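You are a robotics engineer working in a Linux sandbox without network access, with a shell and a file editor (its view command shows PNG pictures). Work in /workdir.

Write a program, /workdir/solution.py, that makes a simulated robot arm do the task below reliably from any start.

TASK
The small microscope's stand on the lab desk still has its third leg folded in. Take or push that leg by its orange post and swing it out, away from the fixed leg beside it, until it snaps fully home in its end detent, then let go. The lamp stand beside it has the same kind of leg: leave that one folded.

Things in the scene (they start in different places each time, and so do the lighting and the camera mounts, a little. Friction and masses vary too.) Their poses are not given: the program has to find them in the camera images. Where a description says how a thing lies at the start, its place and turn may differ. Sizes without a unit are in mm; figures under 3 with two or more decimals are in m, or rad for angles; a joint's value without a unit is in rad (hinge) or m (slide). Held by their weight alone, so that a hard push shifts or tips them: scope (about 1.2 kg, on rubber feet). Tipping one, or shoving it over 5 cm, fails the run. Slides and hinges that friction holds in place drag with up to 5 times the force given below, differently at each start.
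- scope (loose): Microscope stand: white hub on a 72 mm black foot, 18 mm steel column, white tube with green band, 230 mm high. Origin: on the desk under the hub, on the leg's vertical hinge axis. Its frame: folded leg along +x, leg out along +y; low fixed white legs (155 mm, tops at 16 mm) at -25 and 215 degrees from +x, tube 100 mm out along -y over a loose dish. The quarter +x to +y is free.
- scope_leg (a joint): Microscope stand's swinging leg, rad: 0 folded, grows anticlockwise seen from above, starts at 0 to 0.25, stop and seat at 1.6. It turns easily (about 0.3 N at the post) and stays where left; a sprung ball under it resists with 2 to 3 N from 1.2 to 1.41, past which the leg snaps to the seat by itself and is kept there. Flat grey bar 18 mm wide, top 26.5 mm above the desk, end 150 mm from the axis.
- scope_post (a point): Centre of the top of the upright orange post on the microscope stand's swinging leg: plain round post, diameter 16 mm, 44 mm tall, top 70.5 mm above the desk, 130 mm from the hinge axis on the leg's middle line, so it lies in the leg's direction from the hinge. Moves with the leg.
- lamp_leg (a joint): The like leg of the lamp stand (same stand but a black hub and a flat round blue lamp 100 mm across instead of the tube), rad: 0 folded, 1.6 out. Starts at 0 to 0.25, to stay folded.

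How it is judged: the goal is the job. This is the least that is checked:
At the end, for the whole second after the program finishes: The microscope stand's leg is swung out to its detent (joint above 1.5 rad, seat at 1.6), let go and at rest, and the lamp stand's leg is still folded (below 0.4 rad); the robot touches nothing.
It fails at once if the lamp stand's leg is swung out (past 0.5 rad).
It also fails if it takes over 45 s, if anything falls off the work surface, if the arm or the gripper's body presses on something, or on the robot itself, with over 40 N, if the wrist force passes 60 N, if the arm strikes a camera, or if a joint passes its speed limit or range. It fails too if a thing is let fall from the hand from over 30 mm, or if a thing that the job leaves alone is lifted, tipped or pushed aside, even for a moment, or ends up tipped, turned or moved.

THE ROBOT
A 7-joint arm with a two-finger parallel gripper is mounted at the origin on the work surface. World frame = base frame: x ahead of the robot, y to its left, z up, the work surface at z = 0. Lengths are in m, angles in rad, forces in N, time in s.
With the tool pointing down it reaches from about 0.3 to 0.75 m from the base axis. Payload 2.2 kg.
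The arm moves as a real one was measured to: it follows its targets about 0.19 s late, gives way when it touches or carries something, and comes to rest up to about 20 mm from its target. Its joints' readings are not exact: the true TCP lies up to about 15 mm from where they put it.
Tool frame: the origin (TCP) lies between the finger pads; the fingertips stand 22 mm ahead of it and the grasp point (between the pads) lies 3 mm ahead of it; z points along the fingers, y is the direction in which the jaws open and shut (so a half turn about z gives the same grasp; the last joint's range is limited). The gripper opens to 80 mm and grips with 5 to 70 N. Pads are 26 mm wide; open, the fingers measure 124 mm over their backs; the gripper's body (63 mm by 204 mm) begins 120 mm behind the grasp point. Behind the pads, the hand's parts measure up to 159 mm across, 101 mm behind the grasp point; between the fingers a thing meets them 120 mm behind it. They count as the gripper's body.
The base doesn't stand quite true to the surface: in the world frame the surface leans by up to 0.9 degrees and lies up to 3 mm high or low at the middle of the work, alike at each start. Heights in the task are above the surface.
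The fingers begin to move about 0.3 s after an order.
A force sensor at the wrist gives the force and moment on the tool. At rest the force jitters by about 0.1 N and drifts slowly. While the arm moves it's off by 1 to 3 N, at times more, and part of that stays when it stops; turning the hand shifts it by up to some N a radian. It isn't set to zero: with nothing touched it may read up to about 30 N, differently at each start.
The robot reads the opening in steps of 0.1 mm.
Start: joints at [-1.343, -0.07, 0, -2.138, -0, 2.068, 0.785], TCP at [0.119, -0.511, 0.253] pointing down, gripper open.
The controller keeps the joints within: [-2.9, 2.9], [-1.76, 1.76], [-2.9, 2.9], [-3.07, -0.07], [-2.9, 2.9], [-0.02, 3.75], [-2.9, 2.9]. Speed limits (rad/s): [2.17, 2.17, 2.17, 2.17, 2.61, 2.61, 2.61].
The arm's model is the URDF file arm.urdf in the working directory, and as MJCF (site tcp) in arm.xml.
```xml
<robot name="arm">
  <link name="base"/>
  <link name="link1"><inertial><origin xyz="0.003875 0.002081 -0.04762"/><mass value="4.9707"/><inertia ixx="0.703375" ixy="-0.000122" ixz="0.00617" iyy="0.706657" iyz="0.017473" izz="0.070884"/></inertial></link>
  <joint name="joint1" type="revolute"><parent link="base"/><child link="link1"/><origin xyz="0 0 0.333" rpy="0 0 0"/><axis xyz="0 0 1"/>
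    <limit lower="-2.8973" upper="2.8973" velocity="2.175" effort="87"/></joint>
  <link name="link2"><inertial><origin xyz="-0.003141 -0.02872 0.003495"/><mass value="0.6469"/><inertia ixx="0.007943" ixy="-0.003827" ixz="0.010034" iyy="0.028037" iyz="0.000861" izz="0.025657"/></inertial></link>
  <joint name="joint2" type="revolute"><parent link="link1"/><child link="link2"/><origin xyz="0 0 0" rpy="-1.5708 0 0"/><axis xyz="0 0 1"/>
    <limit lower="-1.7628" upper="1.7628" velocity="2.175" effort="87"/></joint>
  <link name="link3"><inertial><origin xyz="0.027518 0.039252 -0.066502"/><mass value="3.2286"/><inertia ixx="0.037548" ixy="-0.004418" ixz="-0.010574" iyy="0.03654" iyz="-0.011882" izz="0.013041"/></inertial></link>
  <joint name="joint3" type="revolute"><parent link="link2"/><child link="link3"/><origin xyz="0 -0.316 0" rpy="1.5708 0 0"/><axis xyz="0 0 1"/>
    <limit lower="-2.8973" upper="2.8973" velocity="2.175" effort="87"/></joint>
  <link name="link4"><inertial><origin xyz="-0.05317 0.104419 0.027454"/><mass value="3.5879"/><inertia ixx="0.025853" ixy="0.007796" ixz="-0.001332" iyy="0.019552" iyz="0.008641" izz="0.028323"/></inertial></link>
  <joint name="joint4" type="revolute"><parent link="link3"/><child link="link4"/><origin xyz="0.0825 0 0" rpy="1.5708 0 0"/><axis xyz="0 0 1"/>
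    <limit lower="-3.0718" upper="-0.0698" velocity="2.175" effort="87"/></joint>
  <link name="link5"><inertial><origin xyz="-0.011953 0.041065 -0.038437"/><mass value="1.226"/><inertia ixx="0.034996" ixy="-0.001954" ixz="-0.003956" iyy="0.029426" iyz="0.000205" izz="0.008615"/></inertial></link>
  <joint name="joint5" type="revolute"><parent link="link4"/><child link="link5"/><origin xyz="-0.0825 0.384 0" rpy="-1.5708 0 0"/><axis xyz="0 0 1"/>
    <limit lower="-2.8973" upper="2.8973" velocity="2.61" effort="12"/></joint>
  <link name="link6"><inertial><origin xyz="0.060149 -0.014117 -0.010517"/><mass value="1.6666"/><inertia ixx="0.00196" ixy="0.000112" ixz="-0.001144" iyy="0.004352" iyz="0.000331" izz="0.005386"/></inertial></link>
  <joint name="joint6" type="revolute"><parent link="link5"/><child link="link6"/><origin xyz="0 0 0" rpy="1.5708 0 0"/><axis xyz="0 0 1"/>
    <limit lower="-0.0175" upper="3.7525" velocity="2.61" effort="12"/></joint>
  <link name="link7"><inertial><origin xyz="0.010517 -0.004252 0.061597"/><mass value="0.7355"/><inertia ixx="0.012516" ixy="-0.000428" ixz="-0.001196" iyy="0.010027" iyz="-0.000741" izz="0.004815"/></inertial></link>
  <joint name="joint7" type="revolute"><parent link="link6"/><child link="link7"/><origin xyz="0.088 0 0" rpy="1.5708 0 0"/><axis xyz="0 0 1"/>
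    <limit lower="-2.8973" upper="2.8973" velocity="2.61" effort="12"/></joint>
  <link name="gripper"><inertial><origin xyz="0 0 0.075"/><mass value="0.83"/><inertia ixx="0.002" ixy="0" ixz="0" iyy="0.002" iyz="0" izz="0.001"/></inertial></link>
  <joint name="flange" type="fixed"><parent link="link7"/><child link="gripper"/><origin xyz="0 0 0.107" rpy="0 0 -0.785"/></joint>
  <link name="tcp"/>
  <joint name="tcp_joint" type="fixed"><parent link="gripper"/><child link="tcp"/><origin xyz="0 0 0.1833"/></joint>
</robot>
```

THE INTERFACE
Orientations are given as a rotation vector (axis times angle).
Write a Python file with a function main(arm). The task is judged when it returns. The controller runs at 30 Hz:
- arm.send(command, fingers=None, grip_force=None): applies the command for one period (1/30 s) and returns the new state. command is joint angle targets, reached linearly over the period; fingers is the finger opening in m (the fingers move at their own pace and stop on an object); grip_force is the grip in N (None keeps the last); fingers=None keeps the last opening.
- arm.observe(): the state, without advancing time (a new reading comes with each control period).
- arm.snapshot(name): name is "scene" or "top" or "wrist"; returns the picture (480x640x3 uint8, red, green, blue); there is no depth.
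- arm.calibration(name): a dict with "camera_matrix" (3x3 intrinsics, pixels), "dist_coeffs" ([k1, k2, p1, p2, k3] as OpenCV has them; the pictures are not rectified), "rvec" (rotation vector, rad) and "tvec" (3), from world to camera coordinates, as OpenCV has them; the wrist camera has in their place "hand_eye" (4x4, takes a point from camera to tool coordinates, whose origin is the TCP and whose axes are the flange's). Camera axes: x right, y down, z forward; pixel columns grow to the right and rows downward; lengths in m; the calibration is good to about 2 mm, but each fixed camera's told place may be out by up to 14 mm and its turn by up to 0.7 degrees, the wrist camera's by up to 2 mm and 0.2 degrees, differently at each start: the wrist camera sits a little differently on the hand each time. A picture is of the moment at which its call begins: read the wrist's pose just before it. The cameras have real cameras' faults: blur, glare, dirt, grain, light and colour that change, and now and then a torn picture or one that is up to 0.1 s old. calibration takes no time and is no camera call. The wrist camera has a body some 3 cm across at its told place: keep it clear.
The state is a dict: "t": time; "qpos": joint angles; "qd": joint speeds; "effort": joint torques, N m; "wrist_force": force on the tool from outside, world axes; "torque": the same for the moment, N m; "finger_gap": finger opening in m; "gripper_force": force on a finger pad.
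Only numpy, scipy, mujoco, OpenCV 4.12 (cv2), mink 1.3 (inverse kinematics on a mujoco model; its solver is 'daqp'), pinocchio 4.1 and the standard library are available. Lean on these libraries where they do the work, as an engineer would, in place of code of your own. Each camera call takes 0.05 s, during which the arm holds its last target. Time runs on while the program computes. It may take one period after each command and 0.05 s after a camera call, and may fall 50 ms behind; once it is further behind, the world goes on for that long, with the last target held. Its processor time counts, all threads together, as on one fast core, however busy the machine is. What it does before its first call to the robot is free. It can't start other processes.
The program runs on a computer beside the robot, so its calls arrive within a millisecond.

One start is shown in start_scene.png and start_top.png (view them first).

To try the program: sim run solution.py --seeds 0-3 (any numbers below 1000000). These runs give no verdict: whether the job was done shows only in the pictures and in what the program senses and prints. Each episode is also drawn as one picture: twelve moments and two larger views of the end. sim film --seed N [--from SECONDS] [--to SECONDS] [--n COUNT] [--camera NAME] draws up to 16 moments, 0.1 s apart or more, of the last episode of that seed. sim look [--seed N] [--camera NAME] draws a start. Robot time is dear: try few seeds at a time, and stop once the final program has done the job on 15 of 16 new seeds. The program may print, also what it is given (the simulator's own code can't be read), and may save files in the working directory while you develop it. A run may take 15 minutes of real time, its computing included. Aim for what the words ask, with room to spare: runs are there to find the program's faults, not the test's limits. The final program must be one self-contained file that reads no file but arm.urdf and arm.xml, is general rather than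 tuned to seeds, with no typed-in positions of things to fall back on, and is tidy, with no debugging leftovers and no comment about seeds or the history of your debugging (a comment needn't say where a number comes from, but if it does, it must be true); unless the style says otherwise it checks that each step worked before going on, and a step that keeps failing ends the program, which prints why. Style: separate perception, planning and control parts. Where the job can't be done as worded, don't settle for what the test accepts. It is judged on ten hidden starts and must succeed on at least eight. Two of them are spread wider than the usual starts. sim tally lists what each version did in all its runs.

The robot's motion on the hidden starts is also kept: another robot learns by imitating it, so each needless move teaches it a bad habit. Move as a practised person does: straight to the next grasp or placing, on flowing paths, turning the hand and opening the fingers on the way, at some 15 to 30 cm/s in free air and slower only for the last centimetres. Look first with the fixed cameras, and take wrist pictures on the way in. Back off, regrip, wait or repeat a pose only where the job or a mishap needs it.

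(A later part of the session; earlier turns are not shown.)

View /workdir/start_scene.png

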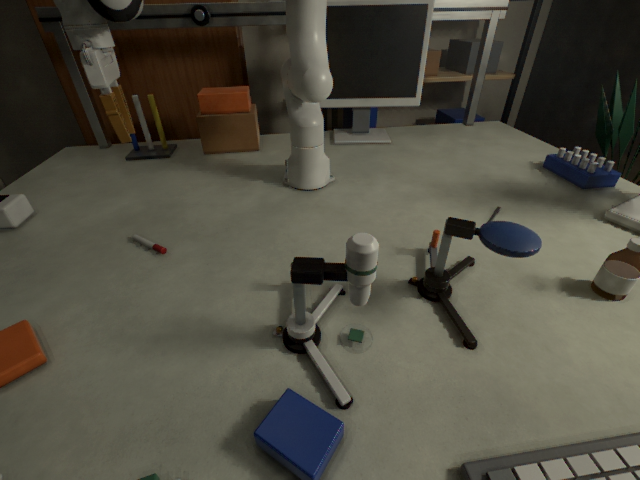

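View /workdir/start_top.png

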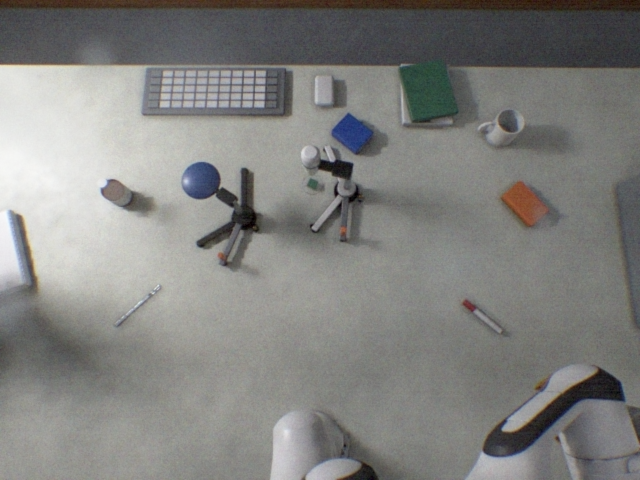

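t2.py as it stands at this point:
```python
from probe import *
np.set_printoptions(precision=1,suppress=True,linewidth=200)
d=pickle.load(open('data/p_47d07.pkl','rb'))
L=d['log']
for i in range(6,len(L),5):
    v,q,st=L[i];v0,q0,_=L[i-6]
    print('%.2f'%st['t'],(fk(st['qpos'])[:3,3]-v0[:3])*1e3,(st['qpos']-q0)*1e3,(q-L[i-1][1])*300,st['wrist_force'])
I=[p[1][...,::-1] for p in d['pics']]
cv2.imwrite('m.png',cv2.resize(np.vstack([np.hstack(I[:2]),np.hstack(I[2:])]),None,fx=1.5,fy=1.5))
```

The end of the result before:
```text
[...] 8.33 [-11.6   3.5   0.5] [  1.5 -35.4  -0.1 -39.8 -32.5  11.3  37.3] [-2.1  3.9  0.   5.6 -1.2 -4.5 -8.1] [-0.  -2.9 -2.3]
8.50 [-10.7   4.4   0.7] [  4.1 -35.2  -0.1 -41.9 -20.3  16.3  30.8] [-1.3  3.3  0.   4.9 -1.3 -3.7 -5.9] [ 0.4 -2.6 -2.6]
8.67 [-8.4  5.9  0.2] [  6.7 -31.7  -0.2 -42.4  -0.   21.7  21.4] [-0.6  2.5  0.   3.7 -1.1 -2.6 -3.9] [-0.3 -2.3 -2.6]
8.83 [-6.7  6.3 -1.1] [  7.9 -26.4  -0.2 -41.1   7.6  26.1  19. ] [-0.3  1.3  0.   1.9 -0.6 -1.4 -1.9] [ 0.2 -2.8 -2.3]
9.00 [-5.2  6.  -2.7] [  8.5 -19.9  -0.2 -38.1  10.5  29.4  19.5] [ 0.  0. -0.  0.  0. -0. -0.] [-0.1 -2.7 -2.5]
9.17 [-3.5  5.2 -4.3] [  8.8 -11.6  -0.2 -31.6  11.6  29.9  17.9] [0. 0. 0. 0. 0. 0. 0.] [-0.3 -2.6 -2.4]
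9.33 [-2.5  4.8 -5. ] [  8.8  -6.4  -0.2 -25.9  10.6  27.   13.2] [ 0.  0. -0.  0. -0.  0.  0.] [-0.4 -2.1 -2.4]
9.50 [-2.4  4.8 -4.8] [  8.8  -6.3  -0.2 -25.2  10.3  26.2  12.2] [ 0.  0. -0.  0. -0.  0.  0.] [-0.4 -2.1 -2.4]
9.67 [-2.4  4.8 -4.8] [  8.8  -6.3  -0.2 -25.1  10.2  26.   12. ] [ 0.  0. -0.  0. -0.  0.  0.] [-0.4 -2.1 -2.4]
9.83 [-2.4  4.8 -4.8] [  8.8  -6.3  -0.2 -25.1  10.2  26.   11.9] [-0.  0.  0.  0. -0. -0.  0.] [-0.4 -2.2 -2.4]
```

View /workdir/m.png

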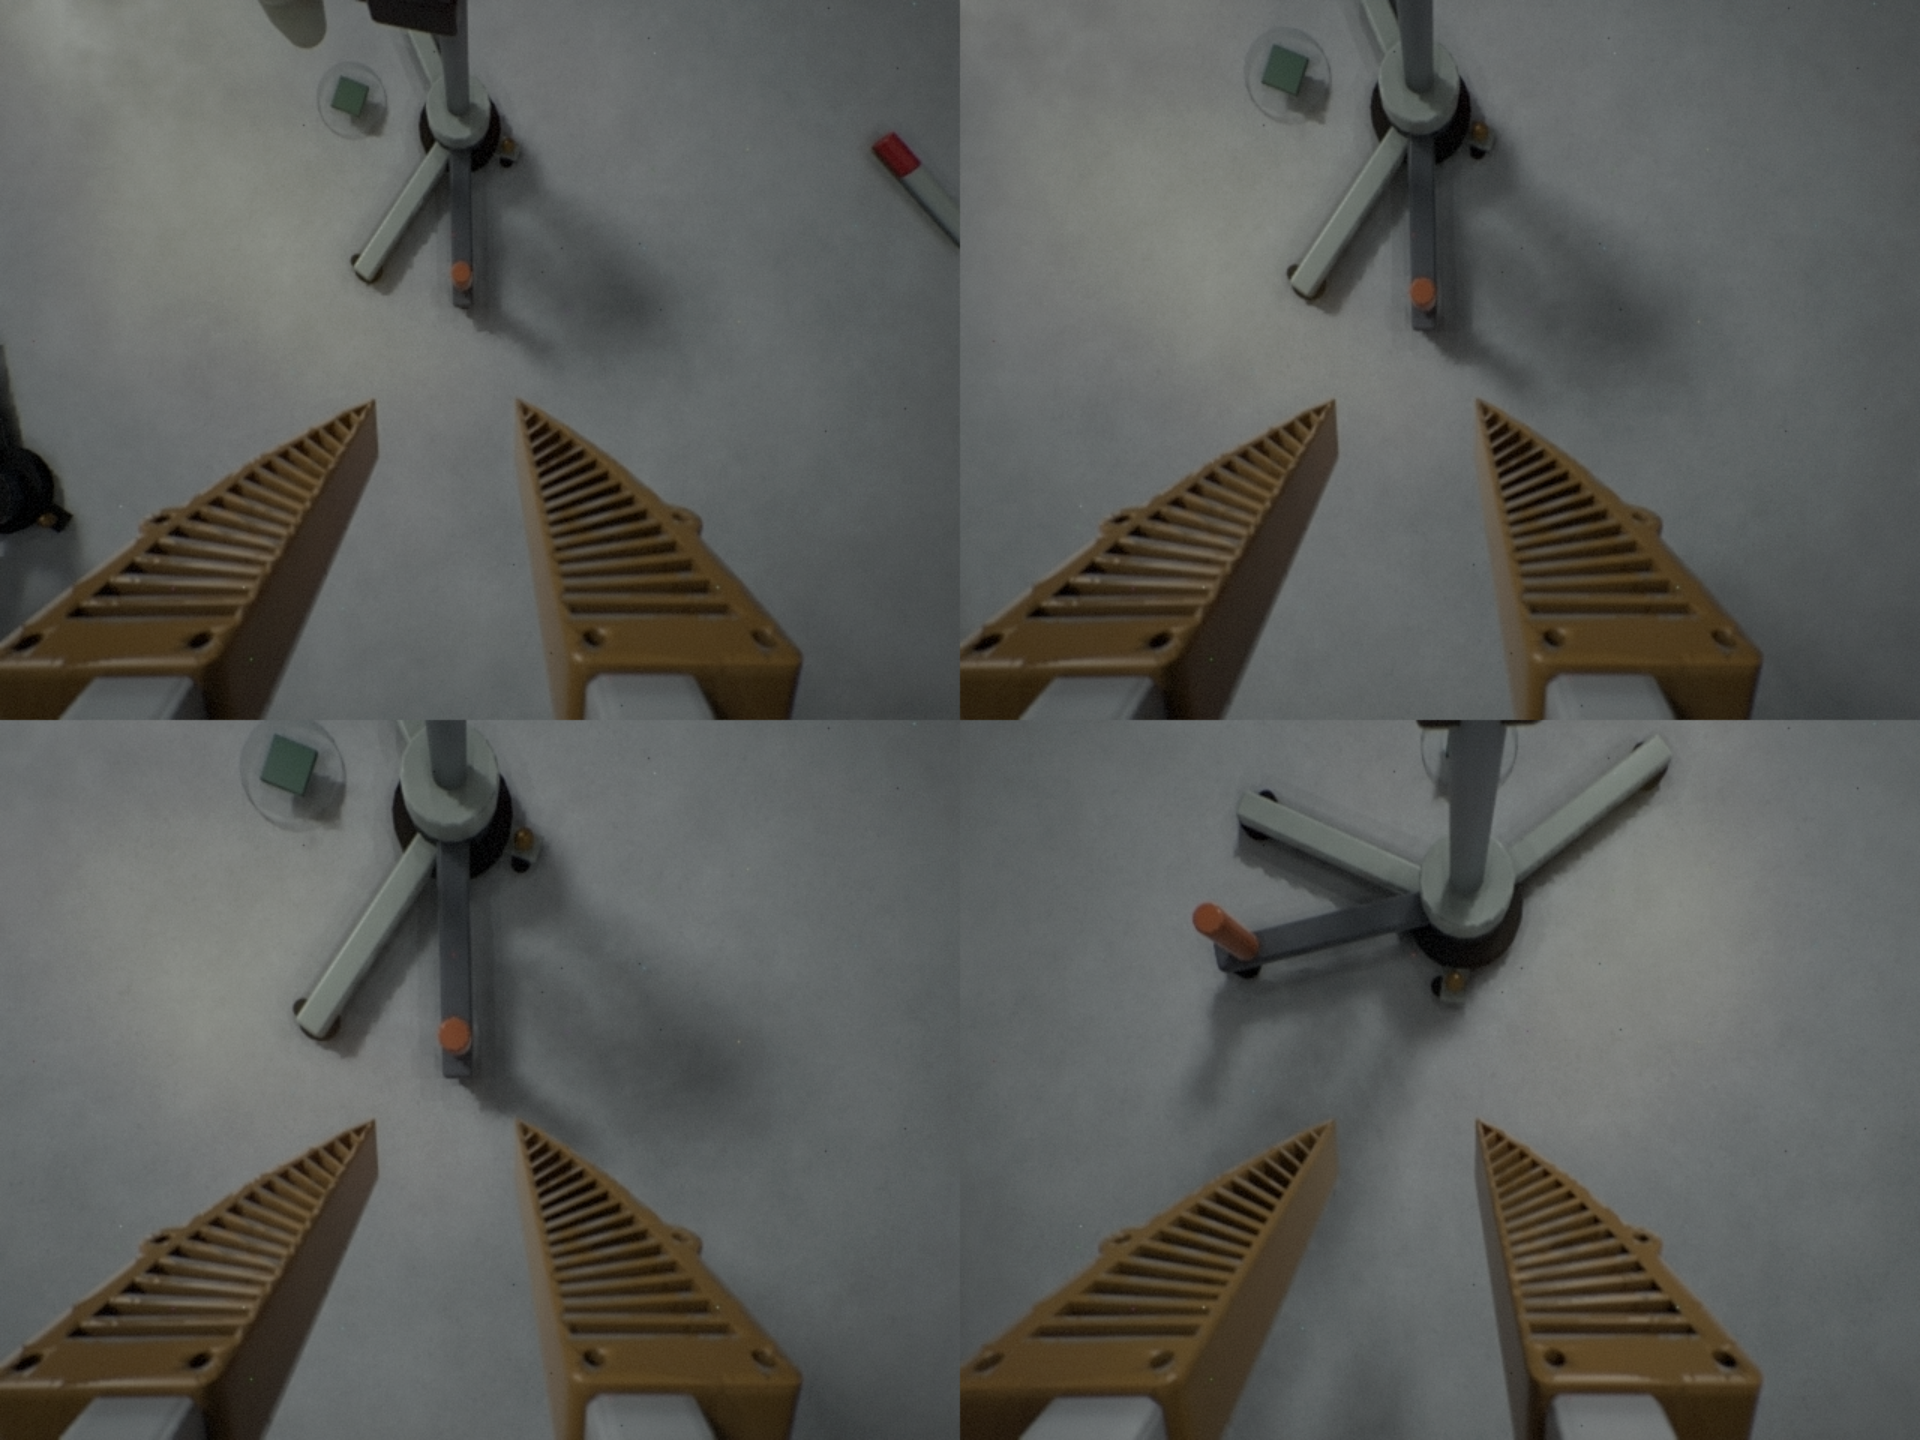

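```bash
cd /workdir; cat > part1.py <<'E'
"""Swing the microscope stand's folded leg out into its detent.

Perception  finds both stands in the top picture and fits an edge model of the
            microscope stand to wrist pictures taken on the way in.
Planning    chooses how the hand leans and turns so as to clear both stands.
Control     takes the post in a light grip and leads it round the hinge, giving
            way to any force across the arc, then lets go and checks the leg.
"""
from dataclasses import dataclass, replace
from itertools import product

import cv2
import mink
import mujoco
import numpy as np
from scipy.interpolate import BSpline
from scipy.optimize import least_squares
from scipy.spatial.transform import Rotation

# The stands, in m and rad.
POST_RADIUS, POST_REACH, POST_TOP = 0.008, 0.130, 0.0705
BAR_HALF, BAR_END, BAR_TOP, BAR_BOTTOM = 0.009, 0.150, 0.0265, 0.019
FIXED_ANGLES, FIXED_END, FIXED_TOP = np.radians([-25, 215]), 0.155, 0.016
FOOT_RADIUS, FOOT_TOP = 0.036, 0.008
HUB_RADIUS, HUB_TOP = 0.024, 0.042
HEAD_REACH, BRACKET_TOP = 0.100, 0.178
TUBE_RADIUS, TUBE_TOP, LAMP_RADIUS = 0.024, 0.230, 0.050
FOLDED_MAX, SEAT, HOME_MIN = 0.25, 1.6, 1.5


class StepFailed(Exception):
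    """A step did not have the effect that it should have."""


def direction(angle):
    """Horizontal unit vector(s) at the given angle(s) from +x."""
    return np.stack([np.cos(angle), np.sin(angle), np.zeros_like(angle)], -1)


def turn(points, angle):
    """Points (n, 3) turned about z by an angle that broadcasts against n."""
    x, y, z = np.asarray(points, float).T
    cos, sin = np.cos(angle), np.sin(angle)
    return np.stack(np.broadcast_arrays(cos * x - sin * y, sin * x + cos * y, z), -1)


def wrap(angle):
    return (angle + np.pi) % (2 * np.pi) - np.pi


@dataclass(frozen=True)
class Stand:
    origin: np.ndarray
    yaw: float
    leg: float

    def post(self, leg, height):
        """The point of the post's axis at a height above the desk."""
        return self.origin + POST_REACH * direction(self.yaw + leg) + [0, 0, height]

    def leg_towards(self, point):
        x, y, _ = point - self.origin
        return wrap(np.arctan2(y, x) - self.yaw)


# ---------------------------------------------------------------- perception

class Camera:
    """A calibrated camera that turns raw pictures into views."""

    def __init__(self, calibration):
        self.calibration = {key: np.asarray(value, float) for key, value in calibration.items()}
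        self.matrix = self.calibration["camera_matrix"]
        self.maps = cv2.initUndistortRectifyMap(
            self.matrix, self.calibration["dist_coeffs"], None, self.matrix, (640, 480), cv2.CV_16SC2)

    def view(self, picture, tool_pose=None):
        if tool_pose is None:
            rotation = cv2.Rodrigues(self.calibration["rvec"])[0].T
            centre = -rotation @ self.calibration["tvec"]
        else:
            pose = tool_pose @ self.calibration["hand_eye"]
            rotation, centre = pose[:3, :3], pose[:3, 3]
        picture = cv2.remap(picture, *self.maps, cv2.INTER_LINEAR, borderMode=cv2.BORDER_REPLICATE)
        desk = np.maximum(np.median(picture[::8, ::8].reshape(-1, 3), axis=0), 1.0)
        image = cv2.transform(picture.astype(np.float32), np.diag(1 / desk))
        return View(cv2.GaussianBlur(image, (0, 0), 0.9), self.matrix, rotation, centre)


class View:
    """A rectified picture, scaled so that the desk is white, and where it was taken."""

    def __init__(self, image, matrix, rotation, centre):
        self.matrix, self.rotation, self.centre = matrix, rotation, centre
        self.red, self.green, self.blue = cv2.split(image)
        self.grey = (self.red + self.green + self.blue) / 3
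        self.warmth = self.red - self.blue

    def project(self, points):
        pixels = (points - self.centre) @ (self.rotation @ self.matrix.T)
        return pixels[..., :2] / np.maximum(pixels[..., 2:], 1e-3)

    def at_height(self, pixel, z):
        ray = self.rotation @ np.linalg.solve(self.matrix, [*pixel, 1.0])
        return self.centre + ray * (z - self.centre[2]) / ray[2]

    def pixels_per_metre(self, point):
        return self.matrix[0, 0] / max((point - self.centre) @ self.rotation[:, 2], 0.1)


def sample(image, pixels):
    """Image values at pixels (..., n, 2); the border extends outwards."""
    rows = pixels.reshape(-1, pixels.shape[-2], 2).astype(np.float32)
    values = cv2.remap(image, rows, None, cv2.INTER_LINEAR, borderMode=cv2.BORDER_REPLICATE)
    return values.reshape(pixels.shape[:-1] + image.shape[2:])


class EdgeModel:
    """Points along a stand's outlines, each with a normal and a light or dark inside."""

    def __init__(self, is_lamp):
        self.parts = []
        self._bar(0.0, 0.045, BAR_END, BAR_HALF, BAR_TOP, BAR_BOTTOM, -1, swings=True)
        for angle in FIXED_ANGLES:
            self._bar(angle, 0.045, FIXED_END, BAR_HALF, FIXED_TOP, FIXED_TOP, -1 if is_lamp else 1)
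        self._disc([0, 0, 0], FOOT_RADIUS, FOOT_TOP, 0.0, -1)
        self._disc([POST_REACH, 0, 0], POST_RADIUS, POST_TOP, BAR_TOP, 1, swings=True, orange=True)
        self._bar(np.pi / 2, -0.035, 0.012, 0.012 if is_lamp else 0.017, BRACKET_TOP, 0.155, -1)
        if is_lamp:
            self._disc([0, -HEAD_REACH, 0], LAMP_RADIUS, 0.170, 0.170, -1)
        else:
            self._disc([0, 0, 0], HUB_RADIUS, HUB_TOP, BAR_TOP, 1)
        (self.points, self.normals, self.bottoms, self.signs, self.swings,
         self.orange) = (np.concatenate(column) for column in zip(*self.parts))

    def _add(self, points, normals, top, bottom, sign, swings=False, orange=False):
        traits = [np.full(len(points), value) for value in (bottom, sign, swings, orange)]
        self.parts.append((points + [0, 0, top], normals, *traits))

    def _bar(self, angle, start, end, half, *traits, **flags):
        sides = [((x, side * half, 0), (0, side, 0))
                 for side in (-1, 1) for x in np.arange(start, end - 0.003, 0.009)]
        tip = [((end, y, 0), (1, 0, 0)) for y in np.linspace(-half, half, 4) / 2]
        points, normals = zip(*sides, *tip)
        self._add(turn(points, angle), turn(normals, angle), *traits, **flags)

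    def _disc(self, centre, radius, *traits, **flags):
        normals = direction(np.linspace(0, 2 * np.pi, 16, endpoint=False))
        self._add(centre + radius * normals, normals, *traits, **flags)

    def project(self, view, origin, yaw, leg):
        """Pixels and unit normals of the outlines, for one pose or an array of poses."""
        angle = np.expand_dims(yaw, -1) + np.expand_dims(leg, -1) * self.swings
        points = turn(self.points, angle) + np.expand_dims(origin, -2)
        normals = turn(self.normals, angle)
        side_shows = np.sum((view.centre - points) * normals, -1) > 0
        points[..., 2] += side_shows * (self.bottoms - self.points[:, 2])
        pixels = view.project(points)
        along = view.project(points + 1e-3 * normals[..., [1, 0, 2]] * [-1, 1, 0]) - pixels
        across = along[..., ::-1] * [-1, 1]
        return pixels, across / (np.linalg.norm(across, axis=-1, keepdims=True) + 1e-9)


SCOPE_MODEL, LAMP_MODEL = EdgeModel(is_lamp=False), EdgeModel(is_lamp=True)


def edge_field(view, blur):
    """Brightness gradients divided by the local contrast, so smudges and glare matter little."""
    grey = cv2.GaussianBlur(view.grey, (0, 0), blur)
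    dx, dy = cv2.Sobel(grey, -1, 1, 0, scale=1 / 8), cv2.Sobel(grey, -1, 0, 1, scale=1 / 8)
    size = cv2.magnitude(dx, dy)
    scale = 0.5 * (size + cv2.blur(size, (21, 21))) + 0.005
    return cv2.merge([dx / scale, dy / scale])


def post_candidates(view, desk_height):
    """Points on the desk under patches that are more orange than what surrounds them."""
    orange = cv2.GaussianBlur(view.red - (view.green + view.blue) / 2, (0, 0), 1.0)
    orange -= cv2.blur(orange, (61, 61))
    mask = (orange > 0.045) & (view.warmth > 0)
    outlines, _ = cv2.findContours(mask.astype(np.uint8), cv2.RETR_EXTERNAL, cv2.CHAIN_APPROX_SIMPLE)
    points = []
    for blob in map(cv2.moments, outlines):
        if blob["m00"] < 6:
            continue
        pixel = blob["m10"] / blob["m00"], blob["m01"] / blob["m00"]
        point = view.at_height(pixel, desk_height + 0.055)
        top_area = np.pi * (POST_RADIUS * view.pixels_per_metre(point)) ** 2
        if 0.3 < blob["m00"] / top_area < 10:
            points.append(np.array([point[0], point[1], desk_height]))
    return points


def match_stand(view, field, model, post, headings, legs):
    """The best (score, stand) with its post at a point, over leg headings and joint angles."""
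    heading, leg = (grid.ravel() for grid in np.meshgrid(headings, legs))
    origin = post - POST_REACH * direction(heading)
    pixels, normals = model.project(view, origin, heading - leg, leg)
    agreement = -model.signs * np.sum(sample(field, pixels) * normals, -1)
    scores = agreement[:, ~model.orange].mean(-1)
    best = np.argmax(scores)
    return scores[best], Stand(origin[best], heading[best] - leg[best], leg[best])


def nearest_edges(view, model, pixels, normals, reach):
    """The picture's edge next to each model point, and whether there is one."""
    steps = np.arange(-reach - 1, reach + 1.01, 0.25)
    lines = pixels[:, None] + steps[:, None] * normals[:, None]
    profiles = np.where(model.orange[:, None], sample(view.warmth, lines), sample(view.grey, lines))
    drop = model.signs[:, None] * (profiles[:, :-8] - profiles[:, 8:])
    steps = steps[4:-4]
    peaks = np.zeros_like(drop)
    peaks[:, 1:-1] = drop[:, 1:-1] * (drop[:, 1:-1] >= np.maximum(drop[:, :-2], drop[:, 2:]))
    best = np.argmax(peaks * np.exp(-0.5 * (steps / reach) ** 2), axis=1)
    found = peaks[np.arange(len(best)), best] > 0.025
    return pixels + steps[best, None] * normals, found


def fit_stand(view, model, guess, height_spread):
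    """Fit the model to a view's edges; gives (share of points in view that match, stand)."""
    start = np.r_[guess.origin, guess.yaw, guess.leg]
    spread = np.array([0.02, 0.02, height_spread, 0.1, 0.1])
    scale = view.pixels_per_metre(guess.origin)

    def outline(pose):
        return model.project(view, pose[:3], pose[3], pose[4])

    def misfit(pose, edges, normals, found):
        distance = np.sum((outline(pose)[0] - edges) * normals, -1)
        return np.r_[distance[found], (pose - start) / spread]

    pose = start
    for reach in (0.009, 0.005, 0.003):
        pixels, normals = outline(pose)
        in_view = np.all((pixels > 4) & (pixels < [635, 475]), -1)
        edges, found = nearest_edges(view, model, pixels, normals, max(round(reach * scale), 2))
        result = least_squares(misfit, pose, args=(edges, normals, found & in_view),
                               x_scale=spread, loss="cauchy", f_scale=max(reach * scale / 4, 0.7),
                               ftol=1e-2, max_nfev=5)
        pose = result.x
    matched = np.sum(np.abs(result.fun[:-len(pose)]) < max(0.0015 * scale, 1.0))
    return matched / max(in_view.sum(), 70), Stand(pose[:3], pose[3], pose[4])


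def has_blue_head(view, stand):
    disc = 0.03 * direction(np.arange(12.0)) + [0, -HEAD_REACH, BRACKET_TOP]
    pixels = view.project(stand.origin + turn(disc, stand.yaw))
    return np.median(sample(view.warmth, pixels) / (sample(view.grey, pixels) + 0.01)) < -0.18


def find_stands(view):
    """The microscope stand and the lamp stand in a top view; None for one that is not seen."""
    field = edge_field(view, 0.7)
    best = {SCOPE_MODEL: (0.45, None), LAMP_MODEL: (0.45, None)}
    for post in post_candidates(view, 0.0):
        if not 0.2 < np.linalg.norm(post) < 0.85:
            continue
        for model in best:
            score, stand = match_stand(view, field, model, post, np.radians(np.arange(0, 360, 3)),
                                       np.linspace(0.04, FOLDED_MAX - 0.04, 3))
            if score < 0.15:
                continue
            share, stand = fit_stand(view, model, stand, 0.001)
            if share > best[model][0] and has_blue_head(view, stand) == (model is LAMP_MODEL):
                best[model] = share, stand
    return best[SCOPE_MODEL][1], best[LAMP_MODEL][1]


def locate_scope(view, expected):
    """The microscope stand near the expected pose in a wrist view, or None if it is not clear."""
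    share, stand = fit_stand(view, SCOPE_MODEL, expected, 0.01)
    if share > 0.65:
        return stand
    fits = [(share, stand)]
    field = edge_field(view, 0.003 * view.pixels_per_metre(expected.origin))
    for post in post_candidates(view, expected.origin[2]):
        leg = expected.leg_towards(post)
        if abs(np.linalg.norm(post - expected.origin) - POST_REACH) < 0.06 and -0.5 < leg < SEAT + 0.5:
            legs = np.linspace(max(leg - 0.5, 0), min(leg + 0.5, SEAT), 9)
            headings = expected.yaw + np.arange(legs[0] - 0.1, legs[-1] + 0.1, 0.04)
            score, stand = match_stand(view, field, SCOPE_MODEL, post, headings, legs)
            if score > 0.1:
                fits.append(fit_stand(view, SCOPE_MODEL, stand, 0.01))
    share, stand = max(fits, key=lambda fit: fit[0])
    return stand if share > 0.5 else None
E
cat > vis.py <<'E'
import cv2,numpy as np
def draw(view,items,k=2):
    im=np.clip(cv2.merge([view.blue,view.green,view.red])*140,0,255).astype('uint8')
    im=cv2.resize(im,None,fx=k,fy=k,interpolation=cv2.INTER_CUBIC)
    for m,s in items:
        if s is None: continue
        p,n=m.project(view,s.origin,s.yaw,s.leg)
        for a,b in zip(p,n):
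            if abs(a).max()>2000: continue
            a=(a+.5)*k-.5
            cv2.line(im,tuple(np.round(a).astype(int)),tuple(np.round(a+b*5).astype(int)),(0,255,255),1);cv2.circle(im,tuple(np.round(a).astype(int)),1,(0,0,255),-1)
    return im
E
cat > t3.py <<'E'
from part1 import *
from vis import draw
import pickle,time
cv2.setNumThreads(1)
np.set_printoptions(precision=4,suppress=True,linewidth=200)
d=pickle.load(open('data/p_47d07.pkl','rb'))
t=time.time();sc,la=find_stands(Camera(d['cal']['top']).view(d['top']));print(sc,la,time.time()-t)
c=Camera(d['cal']['wrist']);I=[]
for T,im in d['pics']:
    t=time.time();v=c.view(im,T);t1=time.time();s=locate_scope(v,sc);t2=time.time();print(s,t1-t,t2-t1)
    print('   ',fit_stand(v,SCOPE_MODEL,s,.01),time.time()-t2)
    I.append(draw(v,[(SCOPE_MODEL,s)],3)[:760,450:1450])
cv2.imwrite('m.png',np.vstack([np.hstack(I[:2]),np.hstack(I[2:])]))
E
python3 t3.py
```

View /workdir/m.png

```text
Stand(origin=array([ 0.5653, -0.1439,  0.    ]), yaw=np.float64(2.431469134099901), leg=np.float64(0.20547018100483813)) Stand(origin=array([ 0.5117,  0.3461, -0.0001]), yaw=np.float64(2.1955043076406873), leg=np.float64(0.06417221915966172)) 0.43398618698120117
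Stand(origin=array([ 0.5945, -0.1646, -0.0088]), yaw=np.float64(2.440021850125417), leg=np.float64(0.2097326622844581)) 0.006249904632568359 0.05119633674621582
    (np.float64(0.5968992248062015), Stand(origin=array([ 0.596 , -0.1653, -0.0111]), yaw=np.float64(2.44221985599643), leg=np.float64(0.20674821673768637))) 0.008190155029296875
Stand(origin=array([ 0.5938, -0.1624, -0.0073]), yaw=np.float64(2.4428134685574863), leg=np.float64(0.20799919677283002)) 0.0059049129486083984 0.03160834312438965
    (np.float64(0.5929203539823009), Stand(origin=array([ 0.5939, -0.1623, -0.0074]), yaw=np.float64(2.4427858652653023), leg=np.float64(0.2093689721349221))) 0.007672548294067383
Stand(origin=array([ 0.586 , -0.158 ,  0.0077]), yaw=np.float64(2.458849649120692), leg=np.float64(0.18901911049033793)) 0.0073091983795166016 0.028949260711669922
    (np.float64(0.5794392523364486), Stand(origin=array([ 0.586, -0.158,  0.008]), yaw=np.float64(2.45918251441623), leg=np.float64(0.18850735297456356))) 0.009066343307495117
Stand(origin=array([ 0.5782, -0.169 , -0.0028]), yaw=np.float64(2.4415083854349673), leg=np.float64(0.201418982407675)) 0.0061817169189453125 0.03352499008178711
    (np.float64(0.625), Stand(origin=array([ 0.5782, -0.169 , -0.0028]), yaw=np.float64(2.442344953674961), leg=np.float64(0.20259315853656792))) 0.008552074432373047
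```

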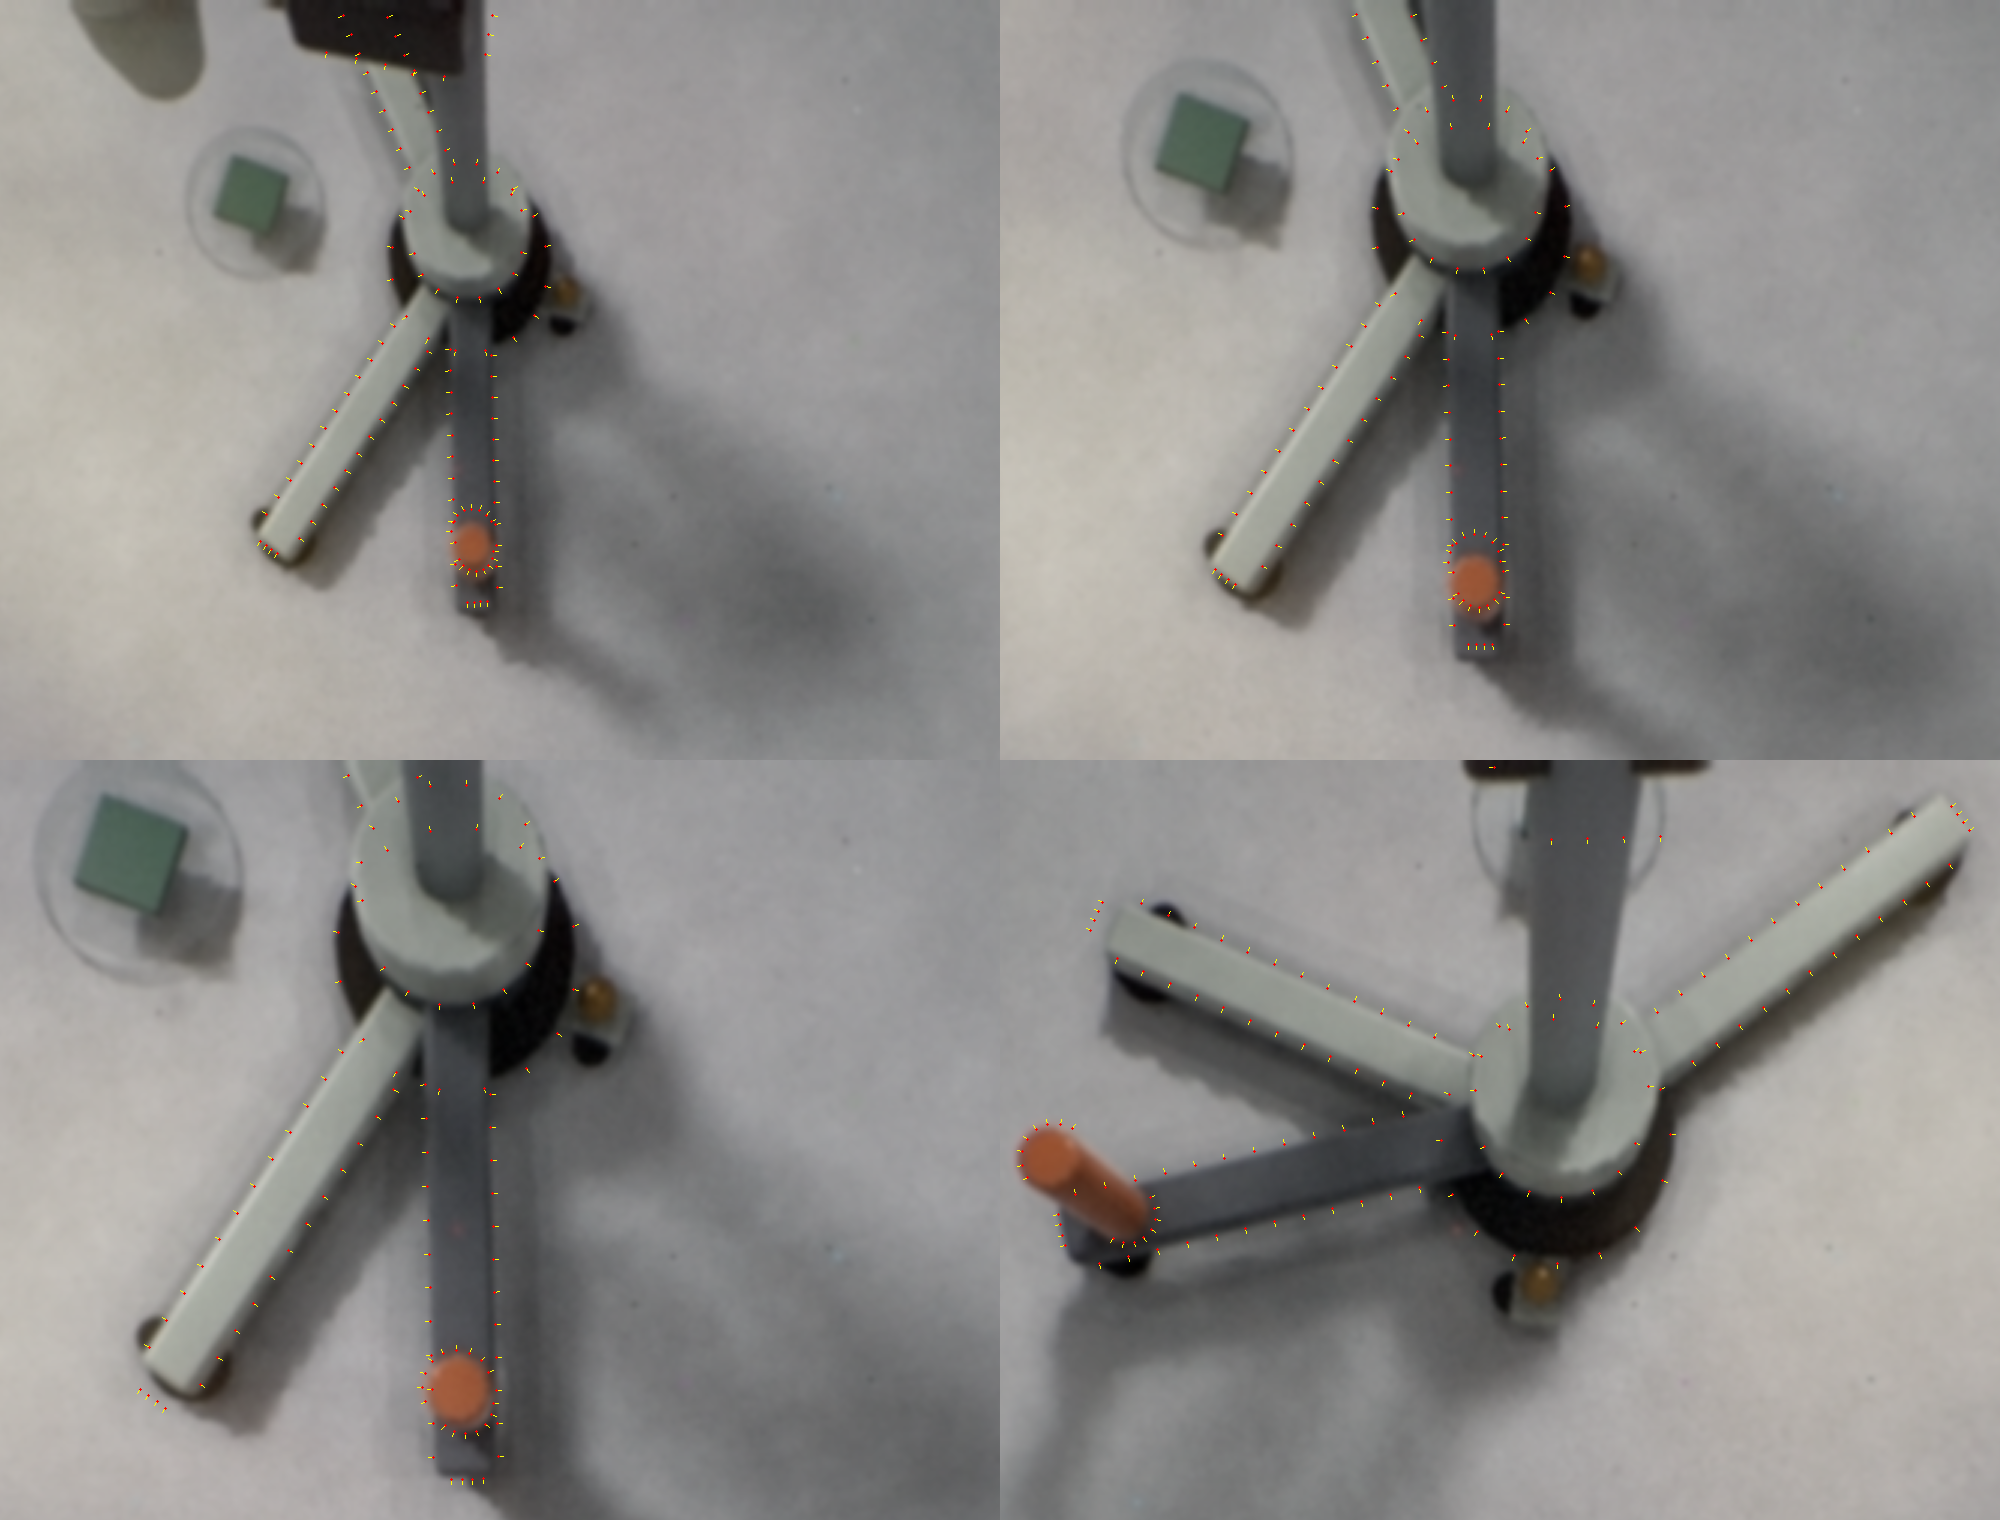

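```bash
cd /workdir; cat > t4.py <<'E'
from part1 import *
import pickle
np.set_printoptions(precision=4,suppress=True,linewidth=200)
d=pickle.load(open('data/p_47d07.pkl','rb'))
c=Camera(d['cal']['wrist']);I=[]
P=[[(472,545),(476,614),(274,556),(467,220),(470,256)],[(474,582),(479,657),(236,589),(469,165),(472,222)],[(459,628),(465,712),(168,622),(451,108),(455,184)],[(47,399),(66,479),(115,167),(565,320),(556,372),(953,62)]]
for (T,im),p in zip(d['pics'],P):
    v=c.view(im,T);p=(np.array(p)+[450.5,.5])/3-.5
    def f(x):
        M=np.array([.13*direction(x[4])+[0,0,.0705],.15*direction(x[4])+[0,0,.0265],.155*direction(FIXED_ANGLES[0])+[0,0,.016],[0,0,.042],[0,0,.005],.155*direction(FIXED_ANGLES[1])+[0,0,.016]])[:len(p)]
        return (v.project(x[:3]+turn(M,x[3]))-p).ravel()
    r=least_squares(f,[.58,-.16,0,2.44,.2]);print(r.x,r.fun.round(1));x=r.x
    if len(I)<2 and p[0,1]>200 or len(p)==6:
      for z in (.016,.0265):
        g=np.arange(-.05,.17,.00025);X,Y=np.meshgrid(g,-g+.04)
        a=x[3]+(x[4] if z>.02 else FIXED_ANGLES[0])
        px=v.project(x[:3]+turn(np.stack([X,Y,0*X+z],-1).reshape(-1,3),a)).reshape(*X.shape,2)
        o=cv2.remap(cv2.remap(im,*c.maps,1),px.astype('f4'),None,cv2.INTER_CUBIC)[...,::-1];o=cv2.convertScaleAbs(o,alpha=1.8)
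        o[::40,::4]=(0,255,255);o[::4,::40]=(0,255,255);o[360]=o[:,200]=(0,0,255);I.append(o)
cv2.imwrite('m.png',np.vstack([np.hstack(I[:2]),np.hstack(I[2:])]))
E
python3 t4.py
```

View /workdir/m.png

```text
[ 0.5874 -0.1628  0.0086  2.4645  0.1742] [-0.1 -1.6  0.  -0.9 -1.3  1.8  0.7 -1.1  0.7  2.2]
[ 0.588  -0.1612  0.007   2.4798  0.1598] [ 0.  -2.8 -0.1 -0.3 -1.7  2.5  0.8 -0.1  0.9  1.4]
[ 0.5875 -0.16    0.0084  2.4699  0.1719] [-0.5 -4.   0.4 -0.6 -2.7  3.8  1.   0.   1.8  2. ]
[ 0.5792 -0.1679 -0.0057  2.445   0.2094] [ 4.7  0.7  0.5 -1.9 -5.  -2.9 -1.3  2.4 -0.5  2.5  0.5 -1.1]
```

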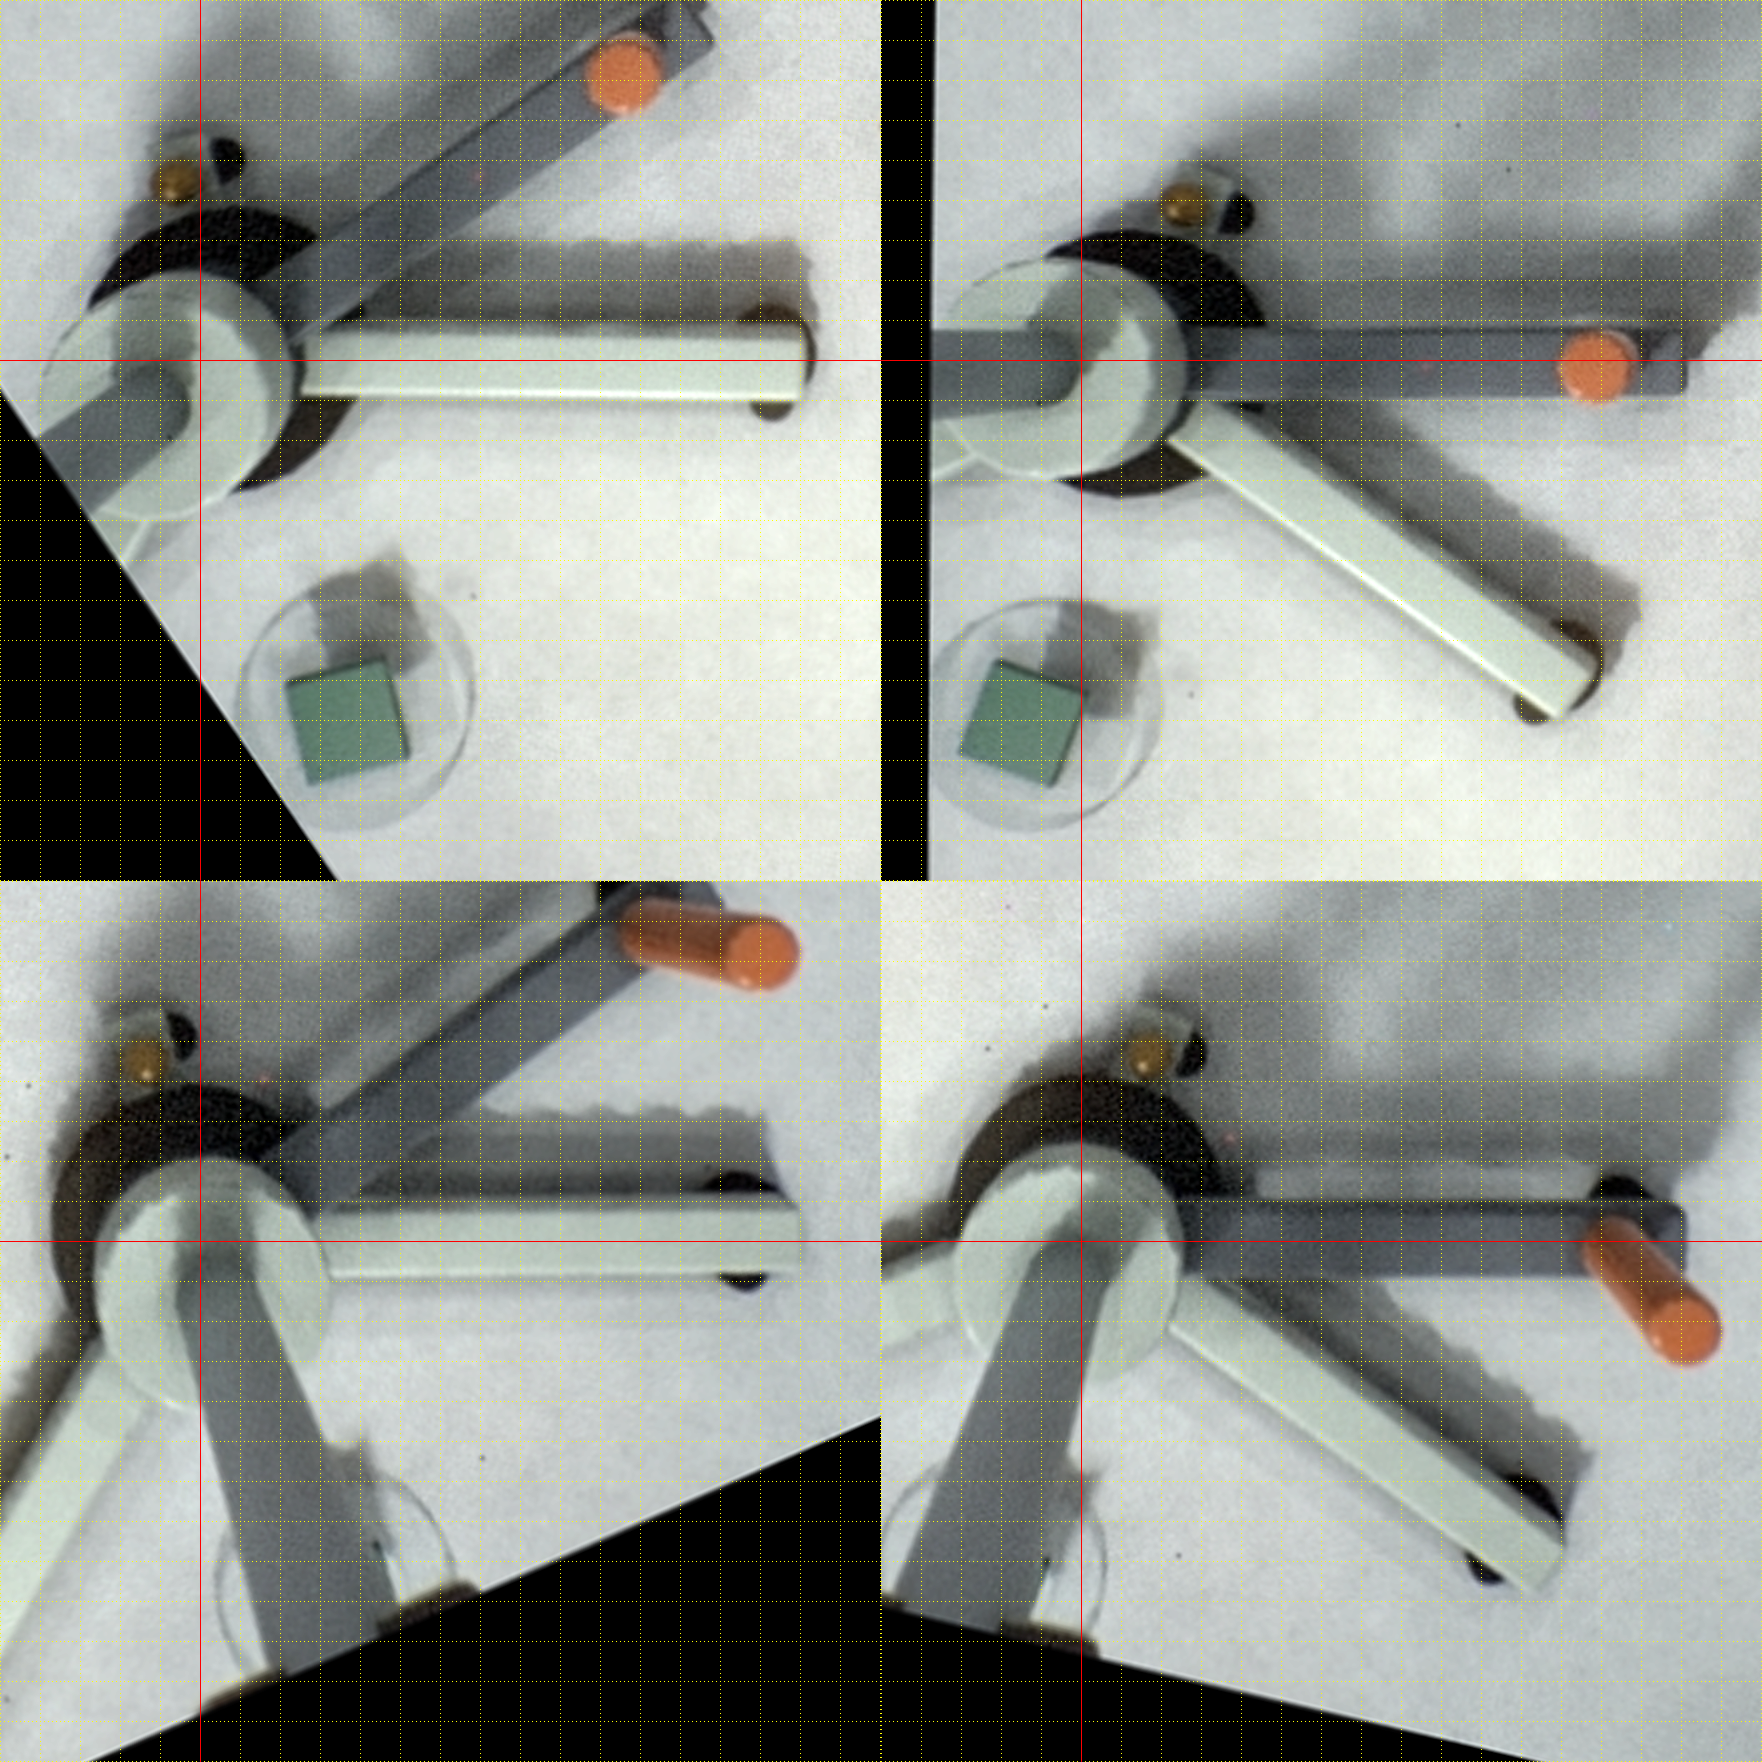

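```bash
cd /workdir; cat > t5.py <<'E'
from part1 import *
import pickle
np.set_printoptions(precision=4,suppress=True,linewidth=200)
d=pickle.load(open('data/p_47d07.pkl','rb'))
c=Camera(d['cal']['wrist']);I=[]
P=[[(472,545),(476,614),(274,556),(467,220),(470,256)],[(474,582),(479,657),(236,589),(469,165),(472,222)],[(459,628),(465,712),(168,622),(451,108),(455,184)],[(47,399),(66,479),(115,167),(565,320),(556,372),(953,62)]]
for L in (.144,.146,.148,.15):
  print(L)
  for (T,im),p in zip(d['pics'],P):
    v=c.view(im,T);p=(np.array(p)+[450.5,.5])/3-.5
    def f(x):
        M=np.array([.13*direction(x[4])+[0,0,.0705],.15*direction(x[4])+[0,0,.0265],L*direction(FIXED_ANGLES[0])+[0,0,.016],[0,0,.042],[0,0,.005],L*direction(FIXED_ANGLES[1])+[0,0,.016]])[:len(p)]
        return (v.project(x[:3]+turn(M,x[3]))-p).ravel()
    r=least_squares(f,[.58,-.16,0,2.44,.2]);print(r.x,r.fun.round(1),v.centre)
E
python3 t5.py
```

```text
0.144
[ 0.5842 -0.1593  0.0191  2.4794  0.1731] [-0.1  0.8  0.2  1.8  1.7 -2.5 -1.  -2.  -0.8  1.8] [ 0.4105 -0.0775  0.4226]
[ 0.5856 -0.1579  0.0152  2.4945  0.1587] [-0.1  0.2  0.2  3.   2.  -3.  -1.2 -1.1 -0.8  1. ] [ 0.4343 -0.0857  0.3472]
[ 0.5856 -0.157   0.0149  2.4849  0.171 ] [-0.6 -0.3  0.7  3.3  2.  -2.9 -1.5 -1.3 -0.4  1.4] [ 0.4477 -0.0945  0.2917]
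[ 0.5786 -0.1709  0.0049  2.4529  0.2126] [ 0.2  1.1 -3.1 -0.4  2.2 -1.1  1.4 -0.2  1.8  0.9 -2.5 -0.5] [ 0.4939 -0.2424  0.2925]
0.146
[ 0.5848 -0.1599  0.0173  2.4767  0.1731] [-0.1  0.3  0.2  1.3  1.1 -1.6 -0.6 -1.8 -0.5  1.9] [ 0.4105 -0.0775  0.4226]
[ 0.586  -0.1585  0.0138  2.4919  0.1588] [-0.1 -0.4  0.1  2.4  1.3 -2.  -0.8 -1.  -0.5  1. ] [ 0.4343 -0.0857  0.3472]
[ 0.5859 -0.1576  0.0138  2.4822  0.171 ] [-0.6 -1.   0.7  2.6  1.1 -1.6 -1.  -1.1  0.   1.5] [ 0.4477 -0.0945  0.2917]
[ 0.5787 -0.1704  0.003   2.4514  0.212 ] [ 1.   1.  -2.5 -0.7  0.8 -1.4  0.9  0.3  1.4  1.2 -1.9 -0.6] [ 0.4939 -0.2424  0.2925]
0.148
[ 0.5853 -0.1606  0.0155  2.474   0.1733] [-0.1 -0.1  0.1  0.8  0.6 -0.8 -0.3 -1.7 -0.2  2. ] [ 0.4105 -0.0775  0.4226]
[ 0.5864 -0.1591  0.0124  2.4892  0.1589] [-0.1 -0.9  0.1  1.8  0.6 -1.  -0.5 -0.8 -0.2  1.1] [ 0.4343 -0.0857  0.3472]
[ 0.5862 -0.1581  0.0127  2.4795  0.1711] [-0.6 -1.6  0.6  1.9  0.3 -0.4 -0.5 -0.9  0.4  1.6] [ 0.4477 -0.0945  0.2917]
[ 0.5788 -0.1699  0.0012  2.45    0.2113] [ 1.9  0.9 -1.8 -1.  -0.6 -1.7  0.4  0.8  1.   1.5 -1.3 -0.8] [ 0.4939 -0.2424  0.2925]
0.15
[ 0.5859 -0.1612  0.0136  2.4713  0.1735] [-0.1 -0.5  0.1  0.3  0.  -0.  -0.1 -1.5  0.   2. ] [ 0.4105 -0.0775  0.4226]
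[ 0.5868 -0.1597  0.0109  2.4865  0.1591] [-0.  -1.5  0.   1.2 -0.   0.1 -0.1 -0.6  0.2  1.1] [ 0.4343 -0.0857  0.3472]
[ 0.5866 -0.1586  0.0115  2.4768  0.1713] [-0.5 -2.3  0.5  1.2 -0.6  0.8 -0.1 -0.7  0.8  1.7] [ 0.4477 -0.0945  0.2917]
[ 0.5789 -0.1693 -0.0008  2.4485  0.2107] [ 2.7  0.9 -1.2 -1.3 -1.9 -2.1 -0.   1.2  0.6  1.8 -0.8 -0.9] [ 0.4939 -0.2424  0.2925]
```

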